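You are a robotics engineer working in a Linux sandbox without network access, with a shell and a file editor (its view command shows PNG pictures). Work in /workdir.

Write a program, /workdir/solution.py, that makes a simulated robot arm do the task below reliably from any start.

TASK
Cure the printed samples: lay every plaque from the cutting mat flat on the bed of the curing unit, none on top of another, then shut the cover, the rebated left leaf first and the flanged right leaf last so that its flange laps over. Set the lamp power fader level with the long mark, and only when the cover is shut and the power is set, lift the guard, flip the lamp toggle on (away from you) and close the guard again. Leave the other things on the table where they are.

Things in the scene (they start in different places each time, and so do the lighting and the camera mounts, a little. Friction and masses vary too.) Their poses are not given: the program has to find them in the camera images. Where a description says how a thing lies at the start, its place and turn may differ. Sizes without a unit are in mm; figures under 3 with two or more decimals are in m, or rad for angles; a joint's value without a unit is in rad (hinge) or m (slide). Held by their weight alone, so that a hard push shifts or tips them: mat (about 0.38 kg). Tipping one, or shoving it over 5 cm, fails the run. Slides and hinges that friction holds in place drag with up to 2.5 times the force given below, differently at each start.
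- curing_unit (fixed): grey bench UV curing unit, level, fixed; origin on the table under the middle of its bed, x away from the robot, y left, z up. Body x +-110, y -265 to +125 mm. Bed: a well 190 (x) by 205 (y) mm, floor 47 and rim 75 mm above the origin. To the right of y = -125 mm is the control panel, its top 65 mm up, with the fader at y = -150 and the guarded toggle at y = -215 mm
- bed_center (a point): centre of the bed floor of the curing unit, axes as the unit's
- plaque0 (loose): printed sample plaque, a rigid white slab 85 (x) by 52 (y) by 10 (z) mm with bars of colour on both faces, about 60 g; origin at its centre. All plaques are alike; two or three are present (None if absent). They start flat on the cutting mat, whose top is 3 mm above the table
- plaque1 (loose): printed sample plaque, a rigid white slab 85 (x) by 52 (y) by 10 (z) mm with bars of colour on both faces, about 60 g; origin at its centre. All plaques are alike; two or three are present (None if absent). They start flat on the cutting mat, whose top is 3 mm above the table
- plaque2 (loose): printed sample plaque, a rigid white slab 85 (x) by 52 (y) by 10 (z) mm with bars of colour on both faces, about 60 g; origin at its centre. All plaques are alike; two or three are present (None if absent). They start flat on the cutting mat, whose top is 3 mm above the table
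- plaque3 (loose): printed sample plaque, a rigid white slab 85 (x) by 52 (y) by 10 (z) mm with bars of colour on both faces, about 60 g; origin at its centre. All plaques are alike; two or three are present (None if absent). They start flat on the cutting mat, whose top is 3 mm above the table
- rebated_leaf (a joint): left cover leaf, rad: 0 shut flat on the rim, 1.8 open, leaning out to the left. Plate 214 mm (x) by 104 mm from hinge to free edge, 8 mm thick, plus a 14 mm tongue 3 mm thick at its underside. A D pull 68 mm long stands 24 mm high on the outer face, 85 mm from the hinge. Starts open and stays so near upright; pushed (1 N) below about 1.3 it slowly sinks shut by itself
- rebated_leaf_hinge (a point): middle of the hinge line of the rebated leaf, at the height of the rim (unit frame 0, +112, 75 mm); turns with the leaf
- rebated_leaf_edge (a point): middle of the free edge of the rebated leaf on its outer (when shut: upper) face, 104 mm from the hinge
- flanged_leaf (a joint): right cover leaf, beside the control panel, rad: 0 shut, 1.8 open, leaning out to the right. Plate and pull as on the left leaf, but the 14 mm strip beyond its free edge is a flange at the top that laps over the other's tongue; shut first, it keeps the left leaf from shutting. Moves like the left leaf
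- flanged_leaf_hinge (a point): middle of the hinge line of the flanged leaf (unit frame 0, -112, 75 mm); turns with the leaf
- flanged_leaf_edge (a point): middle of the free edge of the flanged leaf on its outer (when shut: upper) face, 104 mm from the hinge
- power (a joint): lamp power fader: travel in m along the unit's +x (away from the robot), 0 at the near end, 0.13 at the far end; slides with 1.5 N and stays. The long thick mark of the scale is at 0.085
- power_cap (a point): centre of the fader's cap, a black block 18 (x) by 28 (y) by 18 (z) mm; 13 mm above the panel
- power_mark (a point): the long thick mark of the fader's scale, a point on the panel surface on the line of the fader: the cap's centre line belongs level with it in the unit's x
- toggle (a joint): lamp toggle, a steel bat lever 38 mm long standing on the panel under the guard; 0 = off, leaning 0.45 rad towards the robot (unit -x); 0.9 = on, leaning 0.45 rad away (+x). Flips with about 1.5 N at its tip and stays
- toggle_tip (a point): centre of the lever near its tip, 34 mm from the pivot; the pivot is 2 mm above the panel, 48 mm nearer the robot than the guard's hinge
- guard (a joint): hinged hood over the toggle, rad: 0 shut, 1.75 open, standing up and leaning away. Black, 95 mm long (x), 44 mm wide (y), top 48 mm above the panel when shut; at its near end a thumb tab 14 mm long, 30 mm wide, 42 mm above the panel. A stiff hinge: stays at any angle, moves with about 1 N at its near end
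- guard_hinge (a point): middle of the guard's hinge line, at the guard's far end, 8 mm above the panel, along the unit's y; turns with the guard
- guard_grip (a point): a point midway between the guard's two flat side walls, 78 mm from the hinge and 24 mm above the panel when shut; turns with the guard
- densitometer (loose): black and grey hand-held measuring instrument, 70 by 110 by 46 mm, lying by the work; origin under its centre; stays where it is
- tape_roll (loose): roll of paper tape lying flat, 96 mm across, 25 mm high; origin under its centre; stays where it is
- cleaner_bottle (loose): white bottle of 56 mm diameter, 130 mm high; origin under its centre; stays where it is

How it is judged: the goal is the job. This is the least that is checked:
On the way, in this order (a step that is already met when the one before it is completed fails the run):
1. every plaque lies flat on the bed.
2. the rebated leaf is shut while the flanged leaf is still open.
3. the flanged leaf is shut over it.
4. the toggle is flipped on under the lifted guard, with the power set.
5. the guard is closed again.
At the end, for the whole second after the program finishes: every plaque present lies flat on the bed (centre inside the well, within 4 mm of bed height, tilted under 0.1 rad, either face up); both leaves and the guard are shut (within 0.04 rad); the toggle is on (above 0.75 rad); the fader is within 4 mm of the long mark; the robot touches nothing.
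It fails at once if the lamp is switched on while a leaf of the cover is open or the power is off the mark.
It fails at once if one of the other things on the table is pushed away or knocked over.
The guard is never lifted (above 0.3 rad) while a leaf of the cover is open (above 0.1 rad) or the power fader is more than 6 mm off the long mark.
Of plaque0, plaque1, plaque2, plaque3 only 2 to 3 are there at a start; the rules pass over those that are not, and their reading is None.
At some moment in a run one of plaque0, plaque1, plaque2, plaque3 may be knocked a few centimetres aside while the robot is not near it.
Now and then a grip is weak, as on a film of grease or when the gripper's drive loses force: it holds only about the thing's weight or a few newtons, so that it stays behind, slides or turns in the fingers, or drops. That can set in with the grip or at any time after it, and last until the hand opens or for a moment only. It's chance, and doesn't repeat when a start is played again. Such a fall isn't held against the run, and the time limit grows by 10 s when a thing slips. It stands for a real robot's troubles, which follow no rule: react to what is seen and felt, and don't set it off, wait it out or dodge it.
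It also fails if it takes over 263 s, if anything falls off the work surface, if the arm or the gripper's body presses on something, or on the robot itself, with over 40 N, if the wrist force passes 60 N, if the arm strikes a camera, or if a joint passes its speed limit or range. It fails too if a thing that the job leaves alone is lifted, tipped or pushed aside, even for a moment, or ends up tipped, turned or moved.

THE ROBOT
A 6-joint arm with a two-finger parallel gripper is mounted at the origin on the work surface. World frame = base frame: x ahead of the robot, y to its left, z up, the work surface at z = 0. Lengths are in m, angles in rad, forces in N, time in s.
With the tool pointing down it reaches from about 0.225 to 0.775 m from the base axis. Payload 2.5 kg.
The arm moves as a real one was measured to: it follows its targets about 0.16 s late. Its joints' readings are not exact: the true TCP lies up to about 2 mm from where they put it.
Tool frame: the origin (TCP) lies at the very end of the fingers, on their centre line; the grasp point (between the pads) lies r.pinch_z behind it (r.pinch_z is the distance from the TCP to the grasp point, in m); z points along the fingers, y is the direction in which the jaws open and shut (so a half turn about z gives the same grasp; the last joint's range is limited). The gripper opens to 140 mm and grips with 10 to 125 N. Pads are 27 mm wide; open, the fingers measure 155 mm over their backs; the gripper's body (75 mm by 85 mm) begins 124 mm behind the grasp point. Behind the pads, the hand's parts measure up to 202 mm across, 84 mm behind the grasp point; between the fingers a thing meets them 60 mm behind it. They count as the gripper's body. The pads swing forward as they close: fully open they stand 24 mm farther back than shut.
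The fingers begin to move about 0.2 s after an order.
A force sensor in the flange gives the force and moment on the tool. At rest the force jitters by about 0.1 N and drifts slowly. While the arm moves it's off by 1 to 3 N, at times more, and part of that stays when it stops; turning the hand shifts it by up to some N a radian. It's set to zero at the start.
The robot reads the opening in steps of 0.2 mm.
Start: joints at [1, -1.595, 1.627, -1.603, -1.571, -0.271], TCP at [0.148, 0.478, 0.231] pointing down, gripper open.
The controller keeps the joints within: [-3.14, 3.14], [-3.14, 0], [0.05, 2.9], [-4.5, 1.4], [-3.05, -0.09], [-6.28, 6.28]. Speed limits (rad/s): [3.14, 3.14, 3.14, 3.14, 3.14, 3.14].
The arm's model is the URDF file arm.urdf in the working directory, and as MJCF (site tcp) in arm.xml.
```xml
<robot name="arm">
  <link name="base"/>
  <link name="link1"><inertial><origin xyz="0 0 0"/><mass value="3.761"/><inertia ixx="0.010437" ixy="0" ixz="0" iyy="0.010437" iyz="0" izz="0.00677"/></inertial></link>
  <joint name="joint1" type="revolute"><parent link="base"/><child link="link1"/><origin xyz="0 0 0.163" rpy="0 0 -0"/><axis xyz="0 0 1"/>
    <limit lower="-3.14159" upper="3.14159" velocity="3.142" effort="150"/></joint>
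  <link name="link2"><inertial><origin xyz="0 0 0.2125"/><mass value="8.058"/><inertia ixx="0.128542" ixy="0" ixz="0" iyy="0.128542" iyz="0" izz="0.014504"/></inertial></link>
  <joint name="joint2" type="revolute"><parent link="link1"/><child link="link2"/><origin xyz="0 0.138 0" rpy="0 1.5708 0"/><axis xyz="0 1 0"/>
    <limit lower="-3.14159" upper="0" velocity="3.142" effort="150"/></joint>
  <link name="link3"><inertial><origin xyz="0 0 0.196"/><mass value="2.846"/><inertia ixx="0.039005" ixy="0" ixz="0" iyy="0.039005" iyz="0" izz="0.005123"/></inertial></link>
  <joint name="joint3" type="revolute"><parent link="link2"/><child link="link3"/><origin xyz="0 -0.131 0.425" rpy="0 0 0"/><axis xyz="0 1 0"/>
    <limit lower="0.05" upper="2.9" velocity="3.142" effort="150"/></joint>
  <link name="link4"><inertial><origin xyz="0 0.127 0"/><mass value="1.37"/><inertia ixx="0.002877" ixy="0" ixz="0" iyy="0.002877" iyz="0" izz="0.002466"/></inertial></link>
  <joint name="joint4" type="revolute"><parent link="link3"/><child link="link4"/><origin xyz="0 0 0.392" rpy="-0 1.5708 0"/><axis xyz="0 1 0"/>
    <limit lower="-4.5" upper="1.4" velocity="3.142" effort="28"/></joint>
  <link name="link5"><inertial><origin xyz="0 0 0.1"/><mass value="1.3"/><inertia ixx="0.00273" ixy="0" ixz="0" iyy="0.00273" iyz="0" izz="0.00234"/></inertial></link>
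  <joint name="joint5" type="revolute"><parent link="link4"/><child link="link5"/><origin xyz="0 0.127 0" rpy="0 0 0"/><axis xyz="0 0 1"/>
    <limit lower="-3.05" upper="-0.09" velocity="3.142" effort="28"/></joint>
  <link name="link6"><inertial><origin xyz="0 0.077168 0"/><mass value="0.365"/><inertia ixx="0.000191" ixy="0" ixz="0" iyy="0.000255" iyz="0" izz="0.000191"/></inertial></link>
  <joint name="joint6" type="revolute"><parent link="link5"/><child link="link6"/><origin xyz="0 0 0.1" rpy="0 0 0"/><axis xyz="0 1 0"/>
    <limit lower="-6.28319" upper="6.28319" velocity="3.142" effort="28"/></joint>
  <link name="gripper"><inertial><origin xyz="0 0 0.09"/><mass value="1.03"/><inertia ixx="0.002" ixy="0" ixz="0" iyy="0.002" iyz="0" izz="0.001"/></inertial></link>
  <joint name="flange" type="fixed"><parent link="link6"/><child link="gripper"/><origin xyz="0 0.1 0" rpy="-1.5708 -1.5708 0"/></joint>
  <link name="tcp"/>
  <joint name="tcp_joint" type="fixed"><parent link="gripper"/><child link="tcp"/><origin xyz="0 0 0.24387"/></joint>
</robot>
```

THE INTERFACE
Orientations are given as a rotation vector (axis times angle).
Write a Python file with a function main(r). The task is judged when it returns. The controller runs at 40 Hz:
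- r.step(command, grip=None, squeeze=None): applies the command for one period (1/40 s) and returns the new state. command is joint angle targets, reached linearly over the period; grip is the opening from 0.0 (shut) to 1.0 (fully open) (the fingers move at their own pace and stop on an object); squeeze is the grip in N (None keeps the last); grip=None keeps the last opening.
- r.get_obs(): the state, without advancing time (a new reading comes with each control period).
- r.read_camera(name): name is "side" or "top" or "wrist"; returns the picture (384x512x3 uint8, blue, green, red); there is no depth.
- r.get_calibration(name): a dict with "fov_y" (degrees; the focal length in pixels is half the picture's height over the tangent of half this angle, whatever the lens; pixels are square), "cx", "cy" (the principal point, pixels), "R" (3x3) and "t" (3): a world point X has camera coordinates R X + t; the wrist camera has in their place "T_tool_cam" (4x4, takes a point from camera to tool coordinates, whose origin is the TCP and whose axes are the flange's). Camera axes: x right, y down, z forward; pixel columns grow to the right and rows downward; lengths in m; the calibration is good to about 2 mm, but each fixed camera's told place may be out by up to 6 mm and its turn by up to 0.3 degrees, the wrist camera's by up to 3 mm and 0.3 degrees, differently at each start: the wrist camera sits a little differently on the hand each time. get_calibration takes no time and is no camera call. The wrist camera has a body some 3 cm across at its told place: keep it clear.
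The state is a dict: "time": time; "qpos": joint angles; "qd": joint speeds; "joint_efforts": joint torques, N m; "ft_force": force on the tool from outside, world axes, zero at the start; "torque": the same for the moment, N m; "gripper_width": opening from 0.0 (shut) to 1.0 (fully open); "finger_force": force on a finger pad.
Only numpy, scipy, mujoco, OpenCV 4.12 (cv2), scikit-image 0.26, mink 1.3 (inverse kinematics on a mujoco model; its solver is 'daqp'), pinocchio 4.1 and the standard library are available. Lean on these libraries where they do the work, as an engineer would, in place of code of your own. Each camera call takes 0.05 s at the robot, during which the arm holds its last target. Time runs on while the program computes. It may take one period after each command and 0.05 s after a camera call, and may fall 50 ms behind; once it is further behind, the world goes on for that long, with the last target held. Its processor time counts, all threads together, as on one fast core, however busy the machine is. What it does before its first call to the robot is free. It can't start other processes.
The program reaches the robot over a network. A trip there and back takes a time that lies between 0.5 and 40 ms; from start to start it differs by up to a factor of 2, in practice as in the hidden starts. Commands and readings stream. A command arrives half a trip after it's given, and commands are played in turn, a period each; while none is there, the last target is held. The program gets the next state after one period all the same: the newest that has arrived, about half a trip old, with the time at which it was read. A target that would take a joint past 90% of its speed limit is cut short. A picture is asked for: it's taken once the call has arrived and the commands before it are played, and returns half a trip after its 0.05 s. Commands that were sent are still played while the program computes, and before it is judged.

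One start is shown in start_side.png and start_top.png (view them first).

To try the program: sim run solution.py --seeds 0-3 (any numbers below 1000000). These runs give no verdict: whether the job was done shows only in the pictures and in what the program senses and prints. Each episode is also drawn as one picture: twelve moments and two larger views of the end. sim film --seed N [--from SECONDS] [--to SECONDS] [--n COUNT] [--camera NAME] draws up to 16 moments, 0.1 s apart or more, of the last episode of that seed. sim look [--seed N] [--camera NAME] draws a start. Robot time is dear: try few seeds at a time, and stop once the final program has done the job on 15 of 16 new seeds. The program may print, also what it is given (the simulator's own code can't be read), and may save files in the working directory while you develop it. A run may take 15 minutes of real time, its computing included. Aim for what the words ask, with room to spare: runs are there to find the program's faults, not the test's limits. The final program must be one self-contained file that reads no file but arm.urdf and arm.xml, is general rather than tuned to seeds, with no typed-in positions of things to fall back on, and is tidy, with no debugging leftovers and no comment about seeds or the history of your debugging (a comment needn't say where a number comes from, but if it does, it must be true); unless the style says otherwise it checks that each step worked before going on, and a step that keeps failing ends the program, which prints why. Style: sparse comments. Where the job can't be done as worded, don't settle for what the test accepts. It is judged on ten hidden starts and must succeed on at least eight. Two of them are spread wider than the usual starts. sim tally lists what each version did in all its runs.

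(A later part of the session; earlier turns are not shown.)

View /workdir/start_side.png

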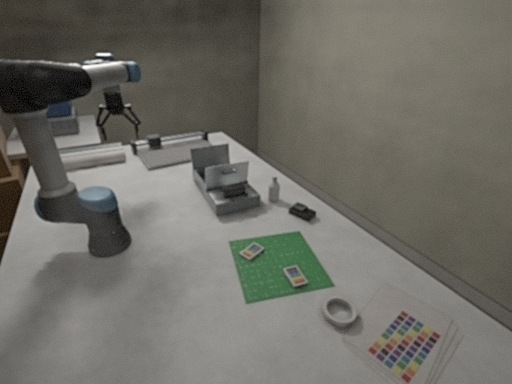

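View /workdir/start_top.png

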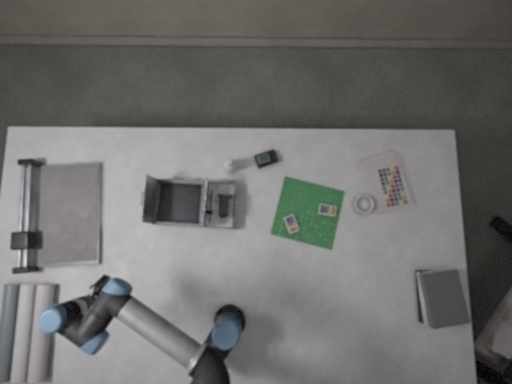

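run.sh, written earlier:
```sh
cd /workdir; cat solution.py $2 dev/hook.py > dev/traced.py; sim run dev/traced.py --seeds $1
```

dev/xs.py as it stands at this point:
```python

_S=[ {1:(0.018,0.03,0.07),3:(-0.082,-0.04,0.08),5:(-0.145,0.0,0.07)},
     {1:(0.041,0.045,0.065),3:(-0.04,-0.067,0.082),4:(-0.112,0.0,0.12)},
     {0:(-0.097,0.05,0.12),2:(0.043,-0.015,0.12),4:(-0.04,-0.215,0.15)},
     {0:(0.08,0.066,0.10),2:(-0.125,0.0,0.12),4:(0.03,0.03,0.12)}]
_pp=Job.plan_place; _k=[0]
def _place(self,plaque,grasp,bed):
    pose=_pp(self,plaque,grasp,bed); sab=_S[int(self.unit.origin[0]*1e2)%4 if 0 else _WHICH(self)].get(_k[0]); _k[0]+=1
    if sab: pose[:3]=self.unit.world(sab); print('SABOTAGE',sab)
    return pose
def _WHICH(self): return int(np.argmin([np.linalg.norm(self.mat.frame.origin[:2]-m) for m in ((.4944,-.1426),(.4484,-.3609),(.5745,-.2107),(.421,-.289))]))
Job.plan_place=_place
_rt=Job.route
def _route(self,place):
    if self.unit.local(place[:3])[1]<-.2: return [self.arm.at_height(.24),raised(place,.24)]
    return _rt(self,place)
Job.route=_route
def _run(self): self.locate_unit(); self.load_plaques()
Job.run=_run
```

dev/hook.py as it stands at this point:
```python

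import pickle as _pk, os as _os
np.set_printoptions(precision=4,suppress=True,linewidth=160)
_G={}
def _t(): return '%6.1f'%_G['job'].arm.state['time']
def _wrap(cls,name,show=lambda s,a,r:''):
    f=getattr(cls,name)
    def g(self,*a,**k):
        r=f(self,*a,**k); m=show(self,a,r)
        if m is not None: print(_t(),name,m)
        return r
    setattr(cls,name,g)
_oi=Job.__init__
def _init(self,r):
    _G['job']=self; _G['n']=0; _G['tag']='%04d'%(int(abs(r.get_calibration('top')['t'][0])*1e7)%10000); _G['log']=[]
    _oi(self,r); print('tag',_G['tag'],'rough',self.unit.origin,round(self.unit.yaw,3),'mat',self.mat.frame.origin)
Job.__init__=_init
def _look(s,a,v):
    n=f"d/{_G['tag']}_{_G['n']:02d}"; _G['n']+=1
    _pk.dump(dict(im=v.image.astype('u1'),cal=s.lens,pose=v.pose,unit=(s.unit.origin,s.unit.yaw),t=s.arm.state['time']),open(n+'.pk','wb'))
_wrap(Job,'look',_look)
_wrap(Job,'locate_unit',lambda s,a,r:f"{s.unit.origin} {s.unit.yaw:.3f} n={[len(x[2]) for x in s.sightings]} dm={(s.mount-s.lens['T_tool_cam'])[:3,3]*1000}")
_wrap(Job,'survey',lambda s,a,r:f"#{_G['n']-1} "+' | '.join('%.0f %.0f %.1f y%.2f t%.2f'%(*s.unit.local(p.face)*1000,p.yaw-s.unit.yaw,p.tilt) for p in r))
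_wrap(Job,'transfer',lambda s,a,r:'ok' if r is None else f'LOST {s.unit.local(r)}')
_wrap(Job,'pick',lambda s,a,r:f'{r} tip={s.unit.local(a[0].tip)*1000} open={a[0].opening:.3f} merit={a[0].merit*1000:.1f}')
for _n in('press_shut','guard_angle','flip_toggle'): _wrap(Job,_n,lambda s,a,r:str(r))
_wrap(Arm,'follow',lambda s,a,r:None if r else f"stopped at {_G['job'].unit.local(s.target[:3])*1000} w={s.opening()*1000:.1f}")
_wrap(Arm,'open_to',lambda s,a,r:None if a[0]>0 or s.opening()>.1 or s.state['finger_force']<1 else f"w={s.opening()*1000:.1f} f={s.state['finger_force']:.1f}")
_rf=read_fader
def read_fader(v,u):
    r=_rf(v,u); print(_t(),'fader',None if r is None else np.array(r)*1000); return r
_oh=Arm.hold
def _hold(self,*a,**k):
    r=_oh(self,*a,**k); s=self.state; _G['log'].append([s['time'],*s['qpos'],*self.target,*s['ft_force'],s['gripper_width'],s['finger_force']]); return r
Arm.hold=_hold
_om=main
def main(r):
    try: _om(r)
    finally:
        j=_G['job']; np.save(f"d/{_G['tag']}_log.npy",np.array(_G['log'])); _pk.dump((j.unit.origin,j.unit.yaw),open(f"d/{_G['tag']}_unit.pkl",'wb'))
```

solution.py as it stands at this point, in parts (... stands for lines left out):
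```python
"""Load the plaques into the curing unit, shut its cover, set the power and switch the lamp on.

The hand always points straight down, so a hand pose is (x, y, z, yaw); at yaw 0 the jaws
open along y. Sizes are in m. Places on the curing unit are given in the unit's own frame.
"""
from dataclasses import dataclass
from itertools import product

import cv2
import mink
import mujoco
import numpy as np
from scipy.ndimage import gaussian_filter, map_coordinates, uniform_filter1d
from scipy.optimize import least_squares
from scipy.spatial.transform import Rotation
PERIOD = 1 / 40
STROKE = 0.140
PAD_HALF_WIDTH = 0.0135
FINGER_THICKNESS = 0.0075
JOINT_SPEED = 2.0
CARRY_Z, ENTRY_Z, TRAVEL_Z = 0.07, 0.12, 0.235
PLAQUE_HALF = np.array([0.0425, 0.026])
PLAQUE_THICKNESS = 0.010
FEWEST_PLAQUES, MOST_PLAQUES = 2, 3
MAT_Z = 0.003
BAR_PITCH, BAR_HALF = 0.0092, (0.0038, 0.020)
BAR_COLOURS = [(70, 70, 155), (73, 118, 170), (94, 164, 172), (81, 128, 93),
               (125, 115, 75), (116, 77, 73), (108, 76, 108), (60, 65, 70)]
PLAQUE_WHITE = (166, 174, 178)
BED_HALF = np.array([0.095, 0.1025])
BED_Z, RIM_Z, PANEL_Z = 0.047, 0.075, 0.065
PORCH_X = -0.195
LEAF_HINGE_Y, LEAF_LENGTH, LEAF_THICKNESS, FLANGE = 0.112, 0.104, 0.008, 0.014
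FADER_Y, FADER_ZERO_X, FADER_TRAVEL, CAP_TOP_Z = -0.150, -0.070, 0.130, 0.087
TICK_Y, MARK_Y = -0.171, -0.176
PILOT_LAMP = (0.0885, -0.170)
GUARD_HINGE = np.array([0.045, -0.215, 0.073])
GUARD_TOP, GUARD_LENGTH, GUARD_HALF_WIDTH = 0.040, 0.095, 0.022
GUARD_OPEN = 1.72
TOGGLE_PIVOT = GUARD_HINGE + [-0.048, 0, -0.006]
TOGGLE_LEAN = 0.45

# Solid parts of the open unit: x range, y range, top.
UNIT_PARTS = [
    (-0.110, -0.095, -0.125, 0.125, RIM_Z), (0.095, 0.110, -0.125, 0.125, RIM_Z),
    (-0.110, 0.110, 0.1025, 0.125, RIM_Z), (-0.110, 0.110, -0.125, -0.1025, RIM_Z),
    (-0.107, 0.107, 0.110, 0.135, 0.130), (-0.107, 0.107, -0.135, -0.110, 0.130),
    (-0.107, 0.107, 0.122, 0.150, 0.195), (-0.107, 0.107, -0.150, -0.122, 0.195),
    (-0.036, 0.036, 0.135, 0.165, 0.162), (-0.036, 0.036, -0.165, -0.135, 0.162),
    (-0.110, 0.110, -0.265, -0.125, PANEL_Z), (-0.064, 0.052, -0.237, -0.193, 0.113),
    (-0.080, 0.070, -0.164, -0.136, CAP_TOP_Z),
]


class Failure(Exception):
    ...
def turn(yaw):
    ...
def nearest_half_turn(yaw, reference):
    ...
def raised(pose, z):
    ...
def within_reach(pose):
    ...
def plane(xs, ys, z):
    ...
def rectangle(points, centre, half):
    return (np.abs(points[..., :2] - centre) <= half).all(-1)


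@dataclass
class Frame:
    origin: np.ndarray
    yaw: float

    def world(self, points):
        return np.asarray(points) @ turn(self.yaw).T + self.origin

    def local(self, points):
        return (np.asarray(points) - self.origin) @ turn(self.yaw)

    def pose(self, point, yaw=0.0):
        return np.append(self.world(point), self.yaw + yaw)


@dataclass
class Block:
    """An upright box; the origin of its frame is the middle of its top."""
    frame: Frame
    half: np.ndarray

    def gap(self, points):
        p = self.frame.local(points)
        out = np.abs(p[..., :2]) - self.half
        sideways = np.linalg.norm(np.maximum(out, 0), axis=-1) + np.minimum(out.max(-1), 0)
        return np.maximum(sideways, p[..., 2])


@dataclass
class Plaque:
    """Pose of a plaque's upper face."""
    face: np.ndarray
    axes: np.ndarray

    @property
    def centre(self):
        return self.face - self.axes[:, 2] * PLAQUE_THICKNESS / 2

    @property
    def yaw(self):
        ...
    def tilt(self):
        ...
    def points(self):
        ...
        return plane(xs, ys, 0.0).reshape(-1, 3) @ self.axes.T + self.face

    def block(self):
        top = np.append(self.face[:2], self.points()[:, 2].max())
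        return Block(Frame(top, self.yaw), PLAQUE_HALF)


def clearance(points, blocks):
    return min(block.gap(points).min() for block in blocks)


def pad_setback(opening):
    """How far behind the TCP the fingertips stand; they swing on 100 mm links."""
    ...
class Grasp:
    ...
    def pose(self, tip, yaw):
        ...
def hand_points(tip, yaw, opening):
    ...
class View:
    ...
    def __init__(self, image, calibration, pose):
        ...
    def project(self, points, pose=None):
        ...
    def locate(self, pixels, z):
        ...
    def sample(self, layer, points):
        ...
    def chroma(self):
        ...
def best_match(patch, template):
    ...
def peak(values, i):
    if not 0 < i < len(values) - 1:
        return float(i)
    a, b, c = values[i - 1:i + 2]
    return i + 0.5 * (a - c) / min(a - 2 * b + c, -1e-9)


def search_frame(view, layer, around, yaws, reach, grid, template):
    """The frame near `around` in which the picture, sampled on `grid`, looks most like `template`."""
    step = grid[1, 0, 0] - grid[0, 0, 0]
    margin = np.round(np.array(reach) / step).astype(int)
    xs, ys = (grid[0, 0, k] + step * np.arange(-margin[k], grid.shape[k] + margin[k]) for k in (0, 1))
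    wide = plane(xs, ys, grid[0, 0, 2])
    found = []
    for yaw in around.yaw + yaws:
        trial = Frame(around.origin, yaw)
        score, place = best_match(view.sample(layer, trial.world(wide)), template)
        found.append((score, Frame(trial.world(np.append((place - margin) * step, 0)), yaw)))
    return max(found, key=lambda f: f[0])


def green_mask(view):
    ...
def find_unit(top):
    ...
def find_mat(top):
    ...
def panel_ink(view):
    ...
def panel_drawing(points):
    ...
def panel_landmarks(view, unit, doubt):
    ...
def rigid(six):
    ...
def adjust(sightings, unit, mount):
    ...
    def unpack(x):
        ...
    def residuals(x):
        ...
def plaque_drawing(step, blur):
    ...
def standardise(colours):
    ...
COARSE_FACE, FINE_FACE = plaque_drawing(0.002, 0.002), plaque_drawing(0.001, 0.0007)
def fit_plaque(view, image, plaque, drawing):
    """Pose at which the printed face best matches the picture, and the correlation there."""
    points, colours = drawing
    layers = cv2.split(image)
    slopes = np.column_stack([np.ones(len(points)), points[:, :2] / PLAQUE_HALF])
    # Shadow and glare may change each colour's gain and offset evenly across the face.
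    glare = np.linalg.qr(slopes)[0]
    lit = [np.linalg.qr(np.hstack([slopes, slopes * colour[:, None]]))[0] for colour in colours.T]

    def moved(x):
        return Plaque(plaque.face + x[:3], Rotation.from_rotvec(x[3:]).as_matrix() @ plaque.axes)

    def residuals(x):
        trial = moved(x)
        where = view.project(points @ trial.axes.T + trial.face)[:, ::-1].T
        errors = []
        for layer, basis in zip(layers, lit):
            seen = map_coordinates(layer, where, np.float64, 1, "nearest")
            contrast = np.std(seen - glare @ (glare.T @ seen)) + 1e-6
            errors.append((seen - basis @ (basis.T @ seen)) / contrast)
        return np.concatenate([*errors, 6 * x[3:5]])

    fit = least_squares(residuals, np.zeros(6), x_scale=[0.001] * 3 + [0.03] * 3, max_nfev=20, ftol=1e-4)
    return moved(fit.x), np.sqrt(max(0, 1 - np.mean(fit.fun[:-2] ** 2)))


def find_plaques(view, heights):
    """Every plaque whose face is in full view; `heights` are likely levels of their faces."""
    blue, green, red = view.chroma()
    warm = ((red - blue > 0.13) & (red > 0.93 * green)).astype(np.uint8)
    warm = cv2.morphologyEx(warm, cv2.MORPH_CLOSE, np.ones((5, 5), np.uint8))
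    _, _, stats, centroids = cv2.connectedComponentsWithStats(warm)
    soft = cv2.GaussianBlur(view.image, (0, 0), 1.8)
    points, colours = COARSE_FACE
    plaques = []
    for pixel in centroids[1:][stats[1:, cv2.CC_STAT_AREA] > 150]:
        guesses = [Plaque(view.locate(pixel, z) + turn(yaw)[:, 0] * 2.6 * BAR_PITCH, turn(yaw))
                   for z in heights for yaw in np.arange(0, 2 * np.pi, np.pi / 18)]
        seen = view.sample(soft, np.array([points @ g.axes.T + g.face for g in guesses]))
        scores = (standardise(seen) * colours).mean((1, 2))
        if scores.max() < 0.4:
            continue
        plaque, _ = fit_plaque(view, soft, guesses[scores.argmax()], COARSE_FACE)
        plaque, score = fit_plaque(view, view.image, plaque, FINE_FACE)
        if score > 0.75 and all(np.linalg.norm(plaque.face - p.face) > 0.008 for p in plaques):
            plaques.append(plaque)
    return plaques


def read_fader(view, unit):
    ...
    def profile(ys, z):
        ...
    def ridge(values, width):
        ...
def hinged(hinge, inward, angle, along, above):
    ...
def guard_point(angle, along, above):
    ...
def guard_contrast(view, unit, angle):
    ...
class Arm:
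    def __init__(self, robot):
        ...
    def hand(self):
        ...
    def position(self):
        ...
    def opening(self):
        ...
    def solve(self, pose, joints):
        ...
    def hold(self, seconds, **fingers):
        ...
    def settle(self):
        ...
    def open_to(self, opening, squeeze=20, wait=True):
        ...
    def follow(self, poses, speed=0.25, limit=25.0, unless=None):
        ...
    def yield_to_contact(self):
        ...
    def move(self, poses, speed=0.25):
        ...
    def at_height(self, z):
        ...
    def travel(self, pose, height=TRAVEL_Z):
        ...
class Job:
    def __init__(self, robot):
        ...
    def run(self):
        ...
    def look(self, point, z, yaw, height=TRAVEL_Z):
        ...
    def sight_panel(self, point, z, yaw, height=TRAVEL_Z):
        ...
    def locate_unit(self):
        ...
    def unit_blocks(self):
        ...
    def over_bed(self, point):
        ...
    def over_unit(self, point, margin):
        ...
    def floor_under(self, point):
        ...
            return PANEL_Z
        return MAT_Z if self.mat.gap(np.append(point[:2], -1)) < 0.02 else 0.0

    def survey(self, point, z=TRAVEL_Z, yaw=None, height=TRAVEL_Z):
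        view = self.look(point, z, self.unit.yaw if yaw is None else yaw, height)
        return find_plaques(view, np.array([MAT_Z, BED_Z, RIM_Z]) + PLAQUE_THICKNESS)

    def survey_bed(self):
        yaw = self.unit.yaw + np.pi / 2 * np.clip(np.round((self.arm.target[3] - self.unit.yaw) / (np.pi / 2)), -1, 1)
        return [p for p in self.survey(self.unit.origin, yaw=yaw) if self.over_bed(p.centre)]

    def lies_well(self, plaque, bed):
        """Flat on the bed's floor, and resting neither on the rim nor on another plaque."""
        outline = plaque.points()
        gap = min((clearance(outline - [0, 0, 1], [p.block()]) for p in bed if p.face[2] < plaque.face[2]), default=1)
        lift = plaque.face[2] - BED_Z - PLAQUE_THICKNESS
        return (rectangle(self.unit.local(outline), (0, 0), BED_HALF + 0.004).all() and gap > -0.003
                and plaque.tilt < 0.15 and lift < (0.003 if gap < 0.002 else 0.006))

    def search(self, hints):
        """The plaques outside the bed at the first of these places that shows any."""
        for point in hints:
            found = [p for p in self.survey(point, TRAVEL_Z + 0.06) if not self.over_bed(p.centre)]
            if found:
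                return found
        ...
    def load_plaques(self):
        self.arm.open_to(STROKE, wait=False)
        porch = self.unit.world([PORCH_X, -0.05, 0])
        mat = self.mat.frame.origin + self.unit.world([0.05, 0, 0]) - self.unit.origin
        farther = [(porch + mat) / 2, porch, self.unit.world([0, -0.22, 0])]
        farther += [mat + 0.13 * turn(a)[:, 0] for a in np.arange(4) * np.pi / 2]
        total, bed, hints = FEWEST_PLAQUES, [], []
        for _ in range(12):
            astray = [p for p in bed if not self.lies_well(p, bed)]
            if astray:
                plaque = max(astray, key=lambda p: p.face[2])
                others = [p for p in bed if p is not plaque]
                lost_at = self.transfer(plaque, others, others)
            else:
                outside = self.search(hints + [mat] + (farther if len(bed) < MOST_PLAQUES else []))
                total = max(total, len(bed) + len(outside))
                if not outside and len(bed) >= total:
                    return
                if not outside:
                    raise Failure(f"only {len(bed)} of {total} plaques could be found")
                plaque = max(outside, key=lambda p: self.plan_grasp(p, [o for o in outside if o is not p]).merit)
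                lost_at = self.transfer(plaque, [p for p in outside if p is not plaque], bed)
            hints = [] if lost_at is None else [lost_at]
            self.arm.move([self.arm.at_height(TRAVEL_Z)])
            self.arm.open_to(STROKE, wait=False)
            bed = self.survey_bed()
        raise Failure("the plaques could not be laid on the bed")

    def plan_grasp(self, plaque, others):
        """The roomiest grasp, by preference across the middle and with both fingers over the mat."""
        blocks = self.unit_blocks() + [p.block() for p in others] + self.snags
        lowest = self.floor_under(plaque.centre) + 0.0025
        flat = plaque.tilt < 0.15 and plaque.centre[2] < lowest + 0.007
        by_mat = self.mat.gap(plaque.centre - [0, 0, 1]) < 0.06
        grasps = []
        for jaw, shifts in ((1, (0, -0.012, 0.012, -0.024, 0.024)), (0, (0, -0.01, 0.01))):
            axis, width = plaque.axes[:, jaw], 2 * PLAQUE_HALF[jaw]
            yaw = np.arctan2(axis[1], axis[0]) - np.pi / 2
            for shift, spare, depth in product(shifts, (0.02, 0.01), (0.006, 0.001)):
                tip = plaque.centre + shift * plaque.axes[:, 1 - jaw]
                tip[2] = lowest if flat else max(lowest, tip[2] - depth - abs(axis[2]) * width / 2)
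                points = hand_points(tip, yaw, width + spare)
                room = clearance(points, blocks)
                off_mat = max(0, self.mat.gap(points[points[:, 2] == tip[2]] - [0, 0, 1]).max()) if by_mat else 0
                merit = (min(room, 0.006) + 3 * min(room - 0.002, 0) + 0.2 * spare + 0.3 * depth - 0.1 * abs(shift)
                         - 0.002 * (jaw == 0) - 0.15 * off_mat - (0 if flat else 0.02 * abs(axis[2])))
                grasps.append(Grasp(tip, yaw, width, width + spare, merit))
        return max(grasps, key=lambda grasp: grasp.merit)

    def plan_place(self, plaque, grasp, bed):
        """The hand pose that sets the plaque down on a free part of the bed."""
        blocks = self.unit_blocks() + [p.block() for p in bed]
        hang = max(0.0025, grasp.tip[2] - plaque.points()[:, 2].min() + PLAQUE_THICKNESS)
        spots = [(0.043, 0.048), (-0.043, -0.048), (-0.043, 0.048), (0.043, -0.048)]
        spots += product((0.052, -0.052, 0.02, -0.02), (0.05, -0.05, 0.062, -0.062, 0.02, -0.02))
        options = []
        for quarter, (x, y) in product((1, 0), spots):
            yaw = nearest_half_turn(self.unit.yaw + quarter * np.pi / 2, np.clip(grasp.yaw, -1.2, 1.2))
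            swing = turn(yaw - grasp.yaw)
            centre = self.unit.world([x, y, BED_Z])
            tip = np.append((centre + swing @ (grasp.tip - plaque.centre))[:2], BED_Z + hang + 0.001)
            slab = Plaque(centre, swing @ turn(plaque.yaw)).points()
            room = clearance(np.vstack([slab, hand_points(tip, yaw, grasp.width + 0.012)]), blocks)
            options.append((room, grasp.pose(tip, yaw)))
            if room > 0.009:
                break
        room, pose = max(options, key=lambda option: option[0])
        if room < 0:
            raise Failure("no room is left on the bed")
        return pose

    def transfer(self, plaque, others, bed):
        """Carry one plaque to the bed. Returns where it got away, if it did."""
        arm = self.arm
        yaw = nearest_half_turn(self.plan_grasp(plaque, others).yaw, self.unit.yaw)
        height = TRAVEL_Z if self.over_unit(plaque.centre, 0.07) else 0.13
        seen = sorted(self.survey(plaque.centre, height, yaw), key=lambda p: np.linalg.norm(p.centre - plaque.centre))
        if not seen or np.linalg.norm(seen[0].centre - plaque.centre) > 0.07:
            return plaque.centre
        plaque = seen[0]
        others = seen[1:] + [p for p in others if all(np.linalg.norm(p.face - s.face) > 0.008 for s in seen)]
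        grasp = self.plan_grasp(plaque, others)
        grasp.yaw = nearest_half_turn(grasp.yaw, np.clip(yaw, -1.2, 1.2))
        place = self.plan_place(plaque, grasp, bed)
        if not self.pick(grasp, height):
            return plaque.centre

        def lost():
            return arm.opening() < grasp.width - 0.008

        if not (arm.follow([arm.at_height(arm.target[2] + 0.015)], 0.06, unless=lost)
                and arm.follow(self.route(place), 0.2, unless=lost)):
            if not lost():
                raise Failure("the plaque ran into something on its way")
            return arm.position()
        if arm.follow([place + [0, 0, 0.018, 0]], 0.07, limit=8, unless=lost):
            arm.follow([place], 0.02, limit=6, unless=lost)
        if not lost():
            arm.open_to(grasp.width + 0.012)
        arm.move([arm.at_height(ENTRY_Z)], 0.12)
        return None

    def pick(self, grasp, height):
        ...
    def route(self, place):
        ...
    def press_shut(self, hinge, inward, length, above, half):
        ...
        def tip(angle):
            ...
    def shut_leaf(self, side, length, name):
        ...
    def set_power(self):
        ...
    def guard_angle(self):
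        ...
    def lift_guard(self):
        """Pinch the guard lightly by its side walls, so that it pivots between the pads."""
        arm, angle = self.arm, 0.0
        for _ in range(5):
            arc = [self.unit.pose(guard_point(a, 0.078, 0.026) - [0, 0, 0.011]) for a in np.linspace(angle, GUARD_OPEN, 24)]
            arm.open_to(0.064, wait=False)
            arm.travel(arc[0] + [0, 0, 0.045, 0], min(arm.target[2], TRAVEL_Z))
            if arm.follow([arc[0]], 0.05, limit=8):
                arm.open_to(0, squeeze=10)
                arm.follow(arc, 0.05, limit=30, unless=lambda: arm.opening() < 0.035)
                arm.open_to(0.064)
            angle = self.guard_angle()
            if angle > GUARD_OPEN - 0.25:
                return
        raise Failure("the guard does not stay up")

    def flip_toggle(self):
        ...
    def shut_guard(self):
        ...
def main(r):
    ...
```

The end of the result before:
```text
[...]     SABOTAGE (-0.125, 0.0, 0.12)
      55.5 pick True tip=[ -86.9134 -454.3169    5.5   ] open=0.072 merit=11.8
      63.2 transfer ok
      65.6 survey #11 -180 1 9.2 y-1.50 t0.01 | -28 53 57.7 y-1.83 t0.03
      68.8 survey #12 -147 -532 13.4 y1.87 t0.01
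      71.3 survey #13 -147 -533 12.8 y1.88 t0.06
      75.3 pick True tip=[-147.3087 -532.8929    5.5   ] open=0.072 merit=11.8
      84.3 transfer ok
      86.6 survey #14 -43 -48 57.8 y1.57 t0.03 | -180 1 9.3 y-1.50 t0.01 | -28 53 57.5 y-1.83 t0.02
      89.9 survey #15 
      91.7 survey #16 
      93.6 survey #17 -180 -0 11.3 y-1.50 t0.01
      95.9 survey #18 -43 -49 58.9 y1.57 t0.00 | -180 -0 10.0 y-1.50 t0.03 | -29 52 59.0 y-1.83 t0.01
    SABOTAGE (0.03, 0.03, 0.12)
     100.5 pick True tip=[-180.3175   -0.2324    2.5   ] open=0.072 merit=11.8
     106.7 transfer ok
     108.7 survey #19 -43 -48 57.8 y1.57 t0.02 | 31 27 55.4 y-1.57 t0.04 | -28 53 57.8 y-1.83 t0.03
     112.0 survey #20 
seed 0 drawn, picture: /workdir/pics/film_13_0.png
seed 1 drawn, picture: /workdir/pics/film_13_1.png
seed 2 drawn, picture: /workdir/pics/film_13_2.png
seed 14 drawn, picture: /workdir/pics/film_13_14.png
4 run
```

```bash
cd /workdir; python3 - <<'E'
s=open('solution.py').read()
def rep(a,b):
    global s
    assert s.count(a)==1,a
    s=s.replace(a,b)
def cut(a,b,new):
    global s
    i=s.index(a); j=s.index(b,i); s=s[:i]+new+s[j:]
rep('''    """Pose of a plaque's upper face."""
    face: np.ndarray
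    axes: np.ndarray
''','''    """Pose of a plaque's upper face, and how well the picture matched it."""
    face: np.ndarray
    axes: np.ndarray
    match: float = 0.0
''')
rep('''    """Pose at which the printed face best matches the picture, and the correlation there."""''','''    """The pose near `plaque` at which the printed face best matches the picture."""''')
rep('''    return moved(fit.x), np.sqrt(max(0, 1 - np.mean(fit.fun[:-2] ** 2)))''','''    return replace(moved(fit.x), match=np.sqrt(max(0, 1 - np.mean(fit.fun[:-2] ** 2))))''')
rep("import dataclass\n","import dataclass, replace\n")
rep('''        plaque, _ = fit_plaque(view, soft, guesses[scores.argmax()], COARSE_FACE)
        plaque, score = fit_plaque(view, view.image, plaque, FINE_FACE)
        if score > 0.75 and''','''        plaque = fit_plaque(view, soft, guesses[scores.argmax()], COARSE_FACE)
        plaque = fit_plaque(view, view.image, plaque, FINE_FACE)
        if plaque.match > 0.75 and''')
rep('''    (-0.107, 0.107, 0.110, 0.135, 0.130), (-0.107, 0.107, -0.135, -0.110, 0.130),
    (-0.107, 0.107, 0.122, 0.150, 0.195), (-0.107, 0.107, -0.150, -0.122, 0.195),
''','''    (-0.107, 0.107, 0.112, 0.150, 0.195), (-0.107, 0.107, -0.150, -0.112, 0.195),
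''')
cut("    def survey_bed","    def search",'''    def survey_bed(self, expected):
        """The plaques on the bed, and any seen around it. Looks from aside too if some are missing."""
        self.arm.move([self.arm.at_height(TRAVEL_Z)])
        self.arm.open_to(STROKE, wait=False)
        quarters = np.clip(np.round((self.arm.target[3] - self.unit.yaw) / (np.pi / 2)), -1, 1)
        bed, around = [], []
        for aside in (0, 0.05, -0.05):
            seen = self.survey(self.unit.world([aside, 0, 0]), yaw=self.unit.yaw + quarters * np.pi / 2)
            bed = max(bed, [p for p in seen if self.over_bed(p.centre)], key=len)
            around = [p for p in seen if not self.over_bed(p.centre)] or around
            if len(bed) >= expected:
                break
        return bed, around

    def lies_well(self, plaque, bed):
        """Flat on the bed's floor, and resting neither on the rim nor on another plaque."""
        outline = plaque.points()
        touching = any(clearance(outline - [0, 0, 1], [p.block()]) < 0.002 for p in bed if p is not plaque)
        lift = plaque.face[2] - BED_Z - PLAQUE_THICKNESS
        return (rectangle(self.unit.local(outline), (0, 0), BED_HALF + 0.004).all()
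                and plaque.tilt < (0.09 if touching else 0.15) and lift < (0.003 if touching else 0.006))

''')
cut("        total, bed, hints =","    def plan_grasp",'''        total, bed, hints = FEWEST_PLAQUES, [], []
        for _ in range(12):
            astray = [p for p in bed if not self.lies_well(p, bed)]
            choice = astray or self.search(hints + [mat] + (farther if len(bed) < MOST_PLAQUES else []))
            if not choice and len(bed) >= total:
                return
            if not choice:
                raise Failure(f"only {len(bed)} of {total} plaques could be found")
            near = bed if astray else choice
            total = min(max(total, len(bed) + (0 if astray else len(choice))), MOST_PLAQUES)
            # A plaque that is partly covered matches badly, so the upper one goes first.
            plaque = max(choice, key=lambda p: 0.1 * p.match + self.plan_grasp(p, without(near, p)).merit)
            # One that lies level but too high may hide another.
            taken = bed if plaque.tilt < 0.09 else without(bed, plaque)
            lost_at = self.transfer(plaque, without(near, plaque), taken)
            bed, around = self.survey_bed(len(bed) + (lost_at is None and not astray))
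            hints = ([] if lost_at is None else [lost_at]) + [p.centre for p in around]
        raise Failure("the plaques could not be laid on the bed")

''')
rep('''def clearance(''','''def without(plaques, one):
    return [p for p in plaques if p is not one]


def clearance(''')
rep("for p in bed if p is not plaque)","for p in without(bed, plaque))")
cut("    def plan_place","    def transfer",'''    def plan_place(self, plaque, grasp, taken):
        """The hand pose that sets the plaque down on a free part of the bed.

        Where there is room for the plaque but not for the fingers, it is let go from just above.
        """
        blocks = self.unit_blocks() + [p.block() for p in taken]
        hang = max(0.0025, grasp.tip[2] - plaque.points()[:, 2].min() + PLAQUE_THICKNESS)
        spots = [(0.043, 0.048), (-0.043, -0.048), (-0.043, 0.048), (0.043, -0.048)]
        spots += product(np.linspace(0.063, -0.063, 13), np.linspace(0.07, -0.07, 15))
        options = []
        for quarter, (x, y) in product((1, 0), spots):
            yaw = nearest_half_turn(self.unit.yaw + quarter * np.pi / 2, np.clip(grasp.yaw, -1.2, 1.2))
            swing = turn(yaw - grasp.yaw)
            centre = self.unit.world([x, y, 0])
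            room = clearance(Plaque(centre, swing @ turn(plaque.yaw)).points(), blocks)
            for fall in (0.001, 0.013, 0.031) if room > 0 else ():
                tip = np.append((centre + swing @ (grasp.tip - plaque.centre))[:2], BED_Z + hang + fall)
                finger_room = clearance(hand_points(tip, yaw, grasp.width + 0.012), blocks)
                if min(room, finger_room) > 0.009 and fall < 0.01:
                    return grasp.pose(tip, yaw)
                if finger_room > 0.002:
                    options.append((min(room, finger_room + 0.002, 0.008) - 0.15 * fall, grasp.pose(tip, yaw)))
        if not options:
            raise Failure("no room is left on the bed")
        return max(options, key=lambda option: option[0])[1]

''')
cut("    def transfer","        plaque = seen[0]",'''    def transfer(self, plaque, others, taken):
        """Carry one plaque to the bed. Returns where it got away, if it did."""
        arm = self.arm
        yaw = nearest_half_turn(self.plan_grasp(plaque, others).yaw, self.unit.yaw)
        height = TRAVEL_Z if self.over_unit(plaque.centre, 0.07) else 0.13
        for aside, rise in ((0, 0), (0.04, 0.05)):
            seen = self.survey(plaque.centre + aside * turn(yaw)[:, 1], height + rise, yaw,
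                               height if rise else TRAVEL_Z)
            seen.sort(key=lambda p: np.linalg.norm(p.centre - plaque.centre))
            if seen and np.linalg.norm(seen[0].centre - plaque.centre) < 0.04:
                break
        else:
            return plaque.centre
''')
rep("self.plan_place(plaque, grasp, bed)","self.plan_place(plaque, grasp, taken)")
rep("GUARD_OPEN = 1.72\n","")
rep('''            arc = [self.unit.pose(guard_point(a, 0.078, 0.026) - [0, 0, 0.011]) for a in np.linspace(angle, GUARD_OPEN, 24)]
''','''            # The guard trails the hand by about 0.15 rad.
            arc = [self.unit.pose(guard_point(a, 0.078, 0.026) - [0, 0, 0.011]) for a in np.linspace(angle, 1.83, 24)]
''')
rep("if angle > GUARD_OPEN - 0.25:","if angle > 1.5:")
open('solution.py','w').write(s)
E
sed -i 's/^_S=\[ {1:(0.018,0.03,0.07),3:(-0.082,-0.04,0.08),5:(-0.145,0.0,0.07)},/_S=[ {0:(0.018,0.03,0.06),1:(0.018,0.03,0.06),3:(-0.082,-0.04,0.08),4:(-0.102,0.0,0.078)},/; s/{1:(0.041,0.045,0.065),3:(-0.04,-0.067,0.082),4:(-0.112,0.0,0.12)}/{1:(0.041,0.045,0.065),3:(-0.14,0.,0.07),4:(0.0,0.03,0.07)}/' dev/xs.py
sed -i "s/y%.2f t%.2f'%(\*s.unit.local(p.face)\*1000,p.yaw-s.unit.yaw,p.tilt)/y%.2f t%.2f m%.2f'%(*s.unit.local(p.face)*1000,p.yaw-s.unit.yaw,p.tilt,p.match)/" dev/hook.py
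bash dev/run.sh 2,14 dev/xs.py | grep -v open_to
```

```text
seed 2: ran (141.46 s, 3.12 s of it while the program computed)
  peaks (forces smoothed over 0.04 s; joint_speed as a share of its limit): {'wrist_N': 24.28, 'joint_speed': 0.49}
  printed:
    tag 3336 rough [0.5297 0.3233 0.    ] -0.14 mat [ 0.4944 -0.1426  0.003 ]
       9.6 locate_unit [0.5233 0.3089 0.    ] -0.109 n=[8, 9, 9] dm=[ 1.4298 -0.5577 -1.5565]
      11.8 survey #3 87 -514 13.2 y2.29 t0.02 m0.98 | -22 -562 12.4 y-2.13 t0.00 m0.98 | -13 -431 10.1 y-0.39 t0.02 m0.97
      14.1 survey #4 88 -513 13.5 y2.29 t0.03 m0.98 | -22 -562 12.7 y-2.13 t0.00 m0.98 | -12 -430 11.9 y-0.39 t0.01 m0.98
    SABOTAGE (0.018, 0.03, 0.06)
      18.2 pick True tip=[  87.4417 -513.2642    5.5   ] open=0.072 merit=11.8
      28.4 transfer ok
      30.4 survey #5 17 30 58.7 y1.57 t0.01 m0.95
      33.2 survey #6 -22 -562 12.4 y-2.13 t0.00 m0.98 | -13 -431 10.0 y-0.39 t0.02 m0.97
      35.5 survey #7 -22 -563 12.5 y-2.13 t0.04 m0.97
    SABOTAGE (0.018, 0.03, 0.06)
      39.8 pick True tip=[ -21.7824 -562.9232    5.5   ] open=0.072 merit=11.8
      49.7 transfer ok
      51.9 survey #8 22 31 59.0 y1.58 t0.59 m0.85
      53.0 survey #9 19 31 57.2 y1.55 t0.36 m0.88
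      54.2 survey #10 21 30 58.6 y1.58 t0.48 m0.89
      58.0 survey #11 21 30 57.2 y1.58 t0.53 m0.89
      61.6 follow stopped at [18.3776 30.7945 58.6653] w=72.0
      61.6 pick False tip=[18.3082 30.7866 49.5   ] open=0.072 merit=1.9
      61.6 transfer LOST [0.0183 0.0308 0.0529]
      63.8 survey #12 22 31 54.1 y1.59 t0.50 m0.89
      64.9 survey #13 21 31 57.0 y1.58 t0.53 m0.89
    SABOTAGE (-0.082, -0.04, 0.08)
      68.3 follow stopped at [18.5055 54.9682 58.7064] w=72.0
      68.3 pick False tip=[18.4144 54.9368 49.5   ] open=0.072 merit=-1.0
      68.3 transfer LOST [0.0186 0.031  0.0526]
      70.6 survey #14 22 31 54.2 y1.59 t0.48 m0.89
      71.7 survey #15 21 31 57.2 y1.58 t0.51 m0.89
    SABOTAGE (-0.102, 0.0, 0.078)
      75.4 follow stopped at [19.3329  7.2993 57.5312] w=72.0
      75.4 pick False tip=[19.17    7.2788 49.5   ] open=0.072 merit=-1.4
      75.4 transfer LOST [0.019  0.0312 0.0528]
      77.7 survey #16 22 31 53.7 y1.59 t0.47 m0.89
      78.7 survey #17 21 31 57.1 y1.58 t0.51 m0.89
      82.2 follow stopped at [19.178  31.3967 61.2922] w=62.0
      82.2 pick False tip=[19.0449 31.3785 49.5   ] open=0.062 merit=-3.5
      82.2 transfer LOST [0.019  0.0314 0.0527]
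      84.4 survey #18 22 31 53.9 y1.59 t0.47 m0.89
      85.5 survey #19 22 31 57.1 y1.58 t0.51 m0.89
      89.1 follow stopped at [19.5051  7.5021 60.579 ] w=62.0
      89.1 pick False tip=[19.3941  7.4837 49.5   ] open=0.062 merit=-5.3
      89.1 transfer LOST [0.0192 0.0314 0.0527]
      91.4 survey #20 22 31 53.8 y1.59 t0.47 m0.89
      92.4 survey #21 22 31 57.1 y1.58 t0.51 m0.89
      95.8 follow stopped at [19.0448 55.3982 61.7052] w=62.0
      95.8 pick False tip=[19.0252 55.3924 49.5   ] open=0.062 merit=-5.7
      95.8 transfer LOST [0.0192 0.0314 0.0528]
      98.0 survey #22 22 31 54.1 y1.59 t0.47 m0.89
      99.1 survey #23 22 31 57.1 y1.58 t0.50 m0.89
     104.1 follow stopped at [10.7005 31.2916 53.6134] w=95.1
     104.1 pick False tip=[10.4886 31.0493 53.6535] open=0.095 merit=-13.4
     104.1 transfer LOST [0.0193 0.0314 0.0527]
     106.5 survey #24 21 30 55.8 y1.56 t0.35 m0.89
     108.9 survey #25 20 30 56.7 y1.57 t0.30 m0.90
     112.4 follow stopped at [21.8196 29.854  61.772 ] w=62.0
     112.4 pick False tip=[21.76   29.8474 49.5   ] open=0.062 merit=-9.0
     112.4 transfer LOST [0.0218 0.0298 0.052 ]
     114.8 survey #26 22 30 58.7 y1.56 t0.39 m0.90
     117.2 survey #27 21 30 57.6 y1.56 t0.26 m0.91
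     121.8 follow stopped at [22.0286  6.1569 61.1768] w=62.0
     121.8 pick False tip=[21.9324  6.1441 49.5   ] open=0.062 merit=-8.6
     121.8 transfer LOST [0.0221 0.0301 0.0527]
     124.2 survey #28 22 30 58.5 y1.56 t0.39 m0.89
     126.6 survey #29 21 30 57.7 y1.56 t0.27 m0.91
     131.0 pick True tip=[31.8135 30.0902 54.3318] open=0.095 merit=-9.4
     136.4 follow stopped at [20.9497 50.3186 57.3731] w=83.0
     137.9 transfer ok
     139.9 survey #30 23 62 63.4 y0.01 t0.14 m0.96
    Stopped: the plaques could not be laid on the bed.
seed 14: ran (149.18 s, 1.88 s of it while the program computed)
  peaks (forces smoothed over 0.04 s; joint_speed as a share of its limit): {'wrist_N': 24.88, 'joint_speed': 0.42}
  printed:
    tag 7681 rough [0.6327 0.152  0.    ] 0.02 mat [ 0.4484 -0.3609  0.003 ]
      10.5 locate_unit [0.6373 0.1482 0.    ] 0.078 n=[9, 9, 9] dm=[ 0.6073  0.037  -0.1172]
      13.1 survey #3 -156 -586 11.6 y-2.69 t0.01 m0.98 | -172 -478 12.1 y3.01 t0.00 m0.97 | -299 -418 10.7 y1.54 t0.02 m0.97
      15.0 survey #4 -171 -478 12.6 y3.01 t0.01 m0.98 | -156 -585 11.6 y-2.68 t0.05 m0.98
      19.3 pick True tip=[-155.8971 -585.6049    5.5   ] open=0.072 merit=11.8
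      29.5 transfer ok
      31.7 survey #5 44 48 57.1 y-1.57 t0.03 m0.98
      34.6 survey #6 -172 -478 12.3 y3.01 t0.00 m0.97 | -299 -418 10.8 y1.54 t0.02 m0.97
      36.2 survey #7 -172 -478 12.2 y3.01 t0.03 m0.98 | -298 -419 12.6 y1.54 t0.01 m0.98
    SABOTAGE (0.041, 0.045, 0.065)
      40.3 pick True tip=[-171.9008 -478.1783    5.5   ] open=0.072 merit=11.8
      50.2 transfer ok
      52.3 survey #8 38 48 65.7 y1.57 t0.02 m0.98
      53.4 survey #9 38 49 62.4 y1.57 t0.06 m0.98
      54.7 survey #10 38 48 65.2 y1.58 t0.02 m0.98
      56.0 survey #11 37 49 66.6 y1.57 t0.02 m0.98
      60.2 pick True tip=[37.386  48.6905 55.3011] open=0.072 merit=11.6
      64.8 follow stopped at [-42.9879 -48.0074  53.1373] w=50.7
      66.4 transfer ok
      68.7 survey #12 -43 -48 68.1 y1.57 t0.09 m0.96
      72.4 survey #13 -43 -48 65.4 y1.57 t0.02 m0.96
    SABOTAGE (-0.14, 0.0, 0.07)
      76.7 pick True tip=[-42.7614 -48.0454  53.9402] open=0.072 merit=11.5
      81.0 follow stopped at [-139.9385   -0.0034   71.9987] w=50.7
      82.5 transfer ok
      85.0 survey #14 -143 -4 20.5 y1.58 t0.44 m0.94
      86.0 survey #15 -146 -4 21.2 y1.58 t0.57 m0.94
      87.3 survey #16 -140 -5 19.8 y1.57 t0.22 m0.94
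      89.6 survey #17 -138 -6 21.1 y1.57 t0.05 m0.94
      90.7 survey #18 -138 -6 20.8 y1.56 t0.06 m0.95
    SABOTAGE (0.0, 0.03, 0.07)
      95.2 pick True tip=[-137.6792   -5.9048    8.8617] open=0.105 merit=9.4
     103.3 transfer ok
     105.1 survey #19 0 30 56.5 y0.01 t0.03 m0.98 | -142 2 10.2 y-1.58 t0.50 m0.94
     107.6 survey #20 -137 1 12.2 y-1.57 t0.09 m0.95
     108.7 survey #21 -137 1 10.8 y-1.57 t0.05 m0.95
     113.3 pick True tip=[-137.225     0.9337    2.5   ] open=0.105 merit=9.8
     122.1 transfer ok
     124.3 survey #22 21 -40 58.9 y-3.14 t0.08 m0.97 | 0 30 56.4 y0.01 t0.04 m0.98
     127.6 survey #23 -299 -418 10.7 y1.54 t0.02 m0.97
     130.3 survey #24 -299 -420 11.4 y1.55 t0.02 m0.98
     134.5 pick True tip=[-298.9021 -419.7643    5.5   ] open=0.072 merit=11.8
     142.7 transfer ok
     144.8 survey #25 -0 30 56.4 y0.02 t0.00 m0.98 | 21 -40 55.7 y-3.14 t0.07 m0.97 | -54 -48 55.9 y1.57 t0.02 m0.96
     147.8 survey #26 
seed 2 drawn, picture: /workdir/pics/film_15_2.png
seed 14 drawn, picture: /workdir/pics/film_15_14.png
2 run
```

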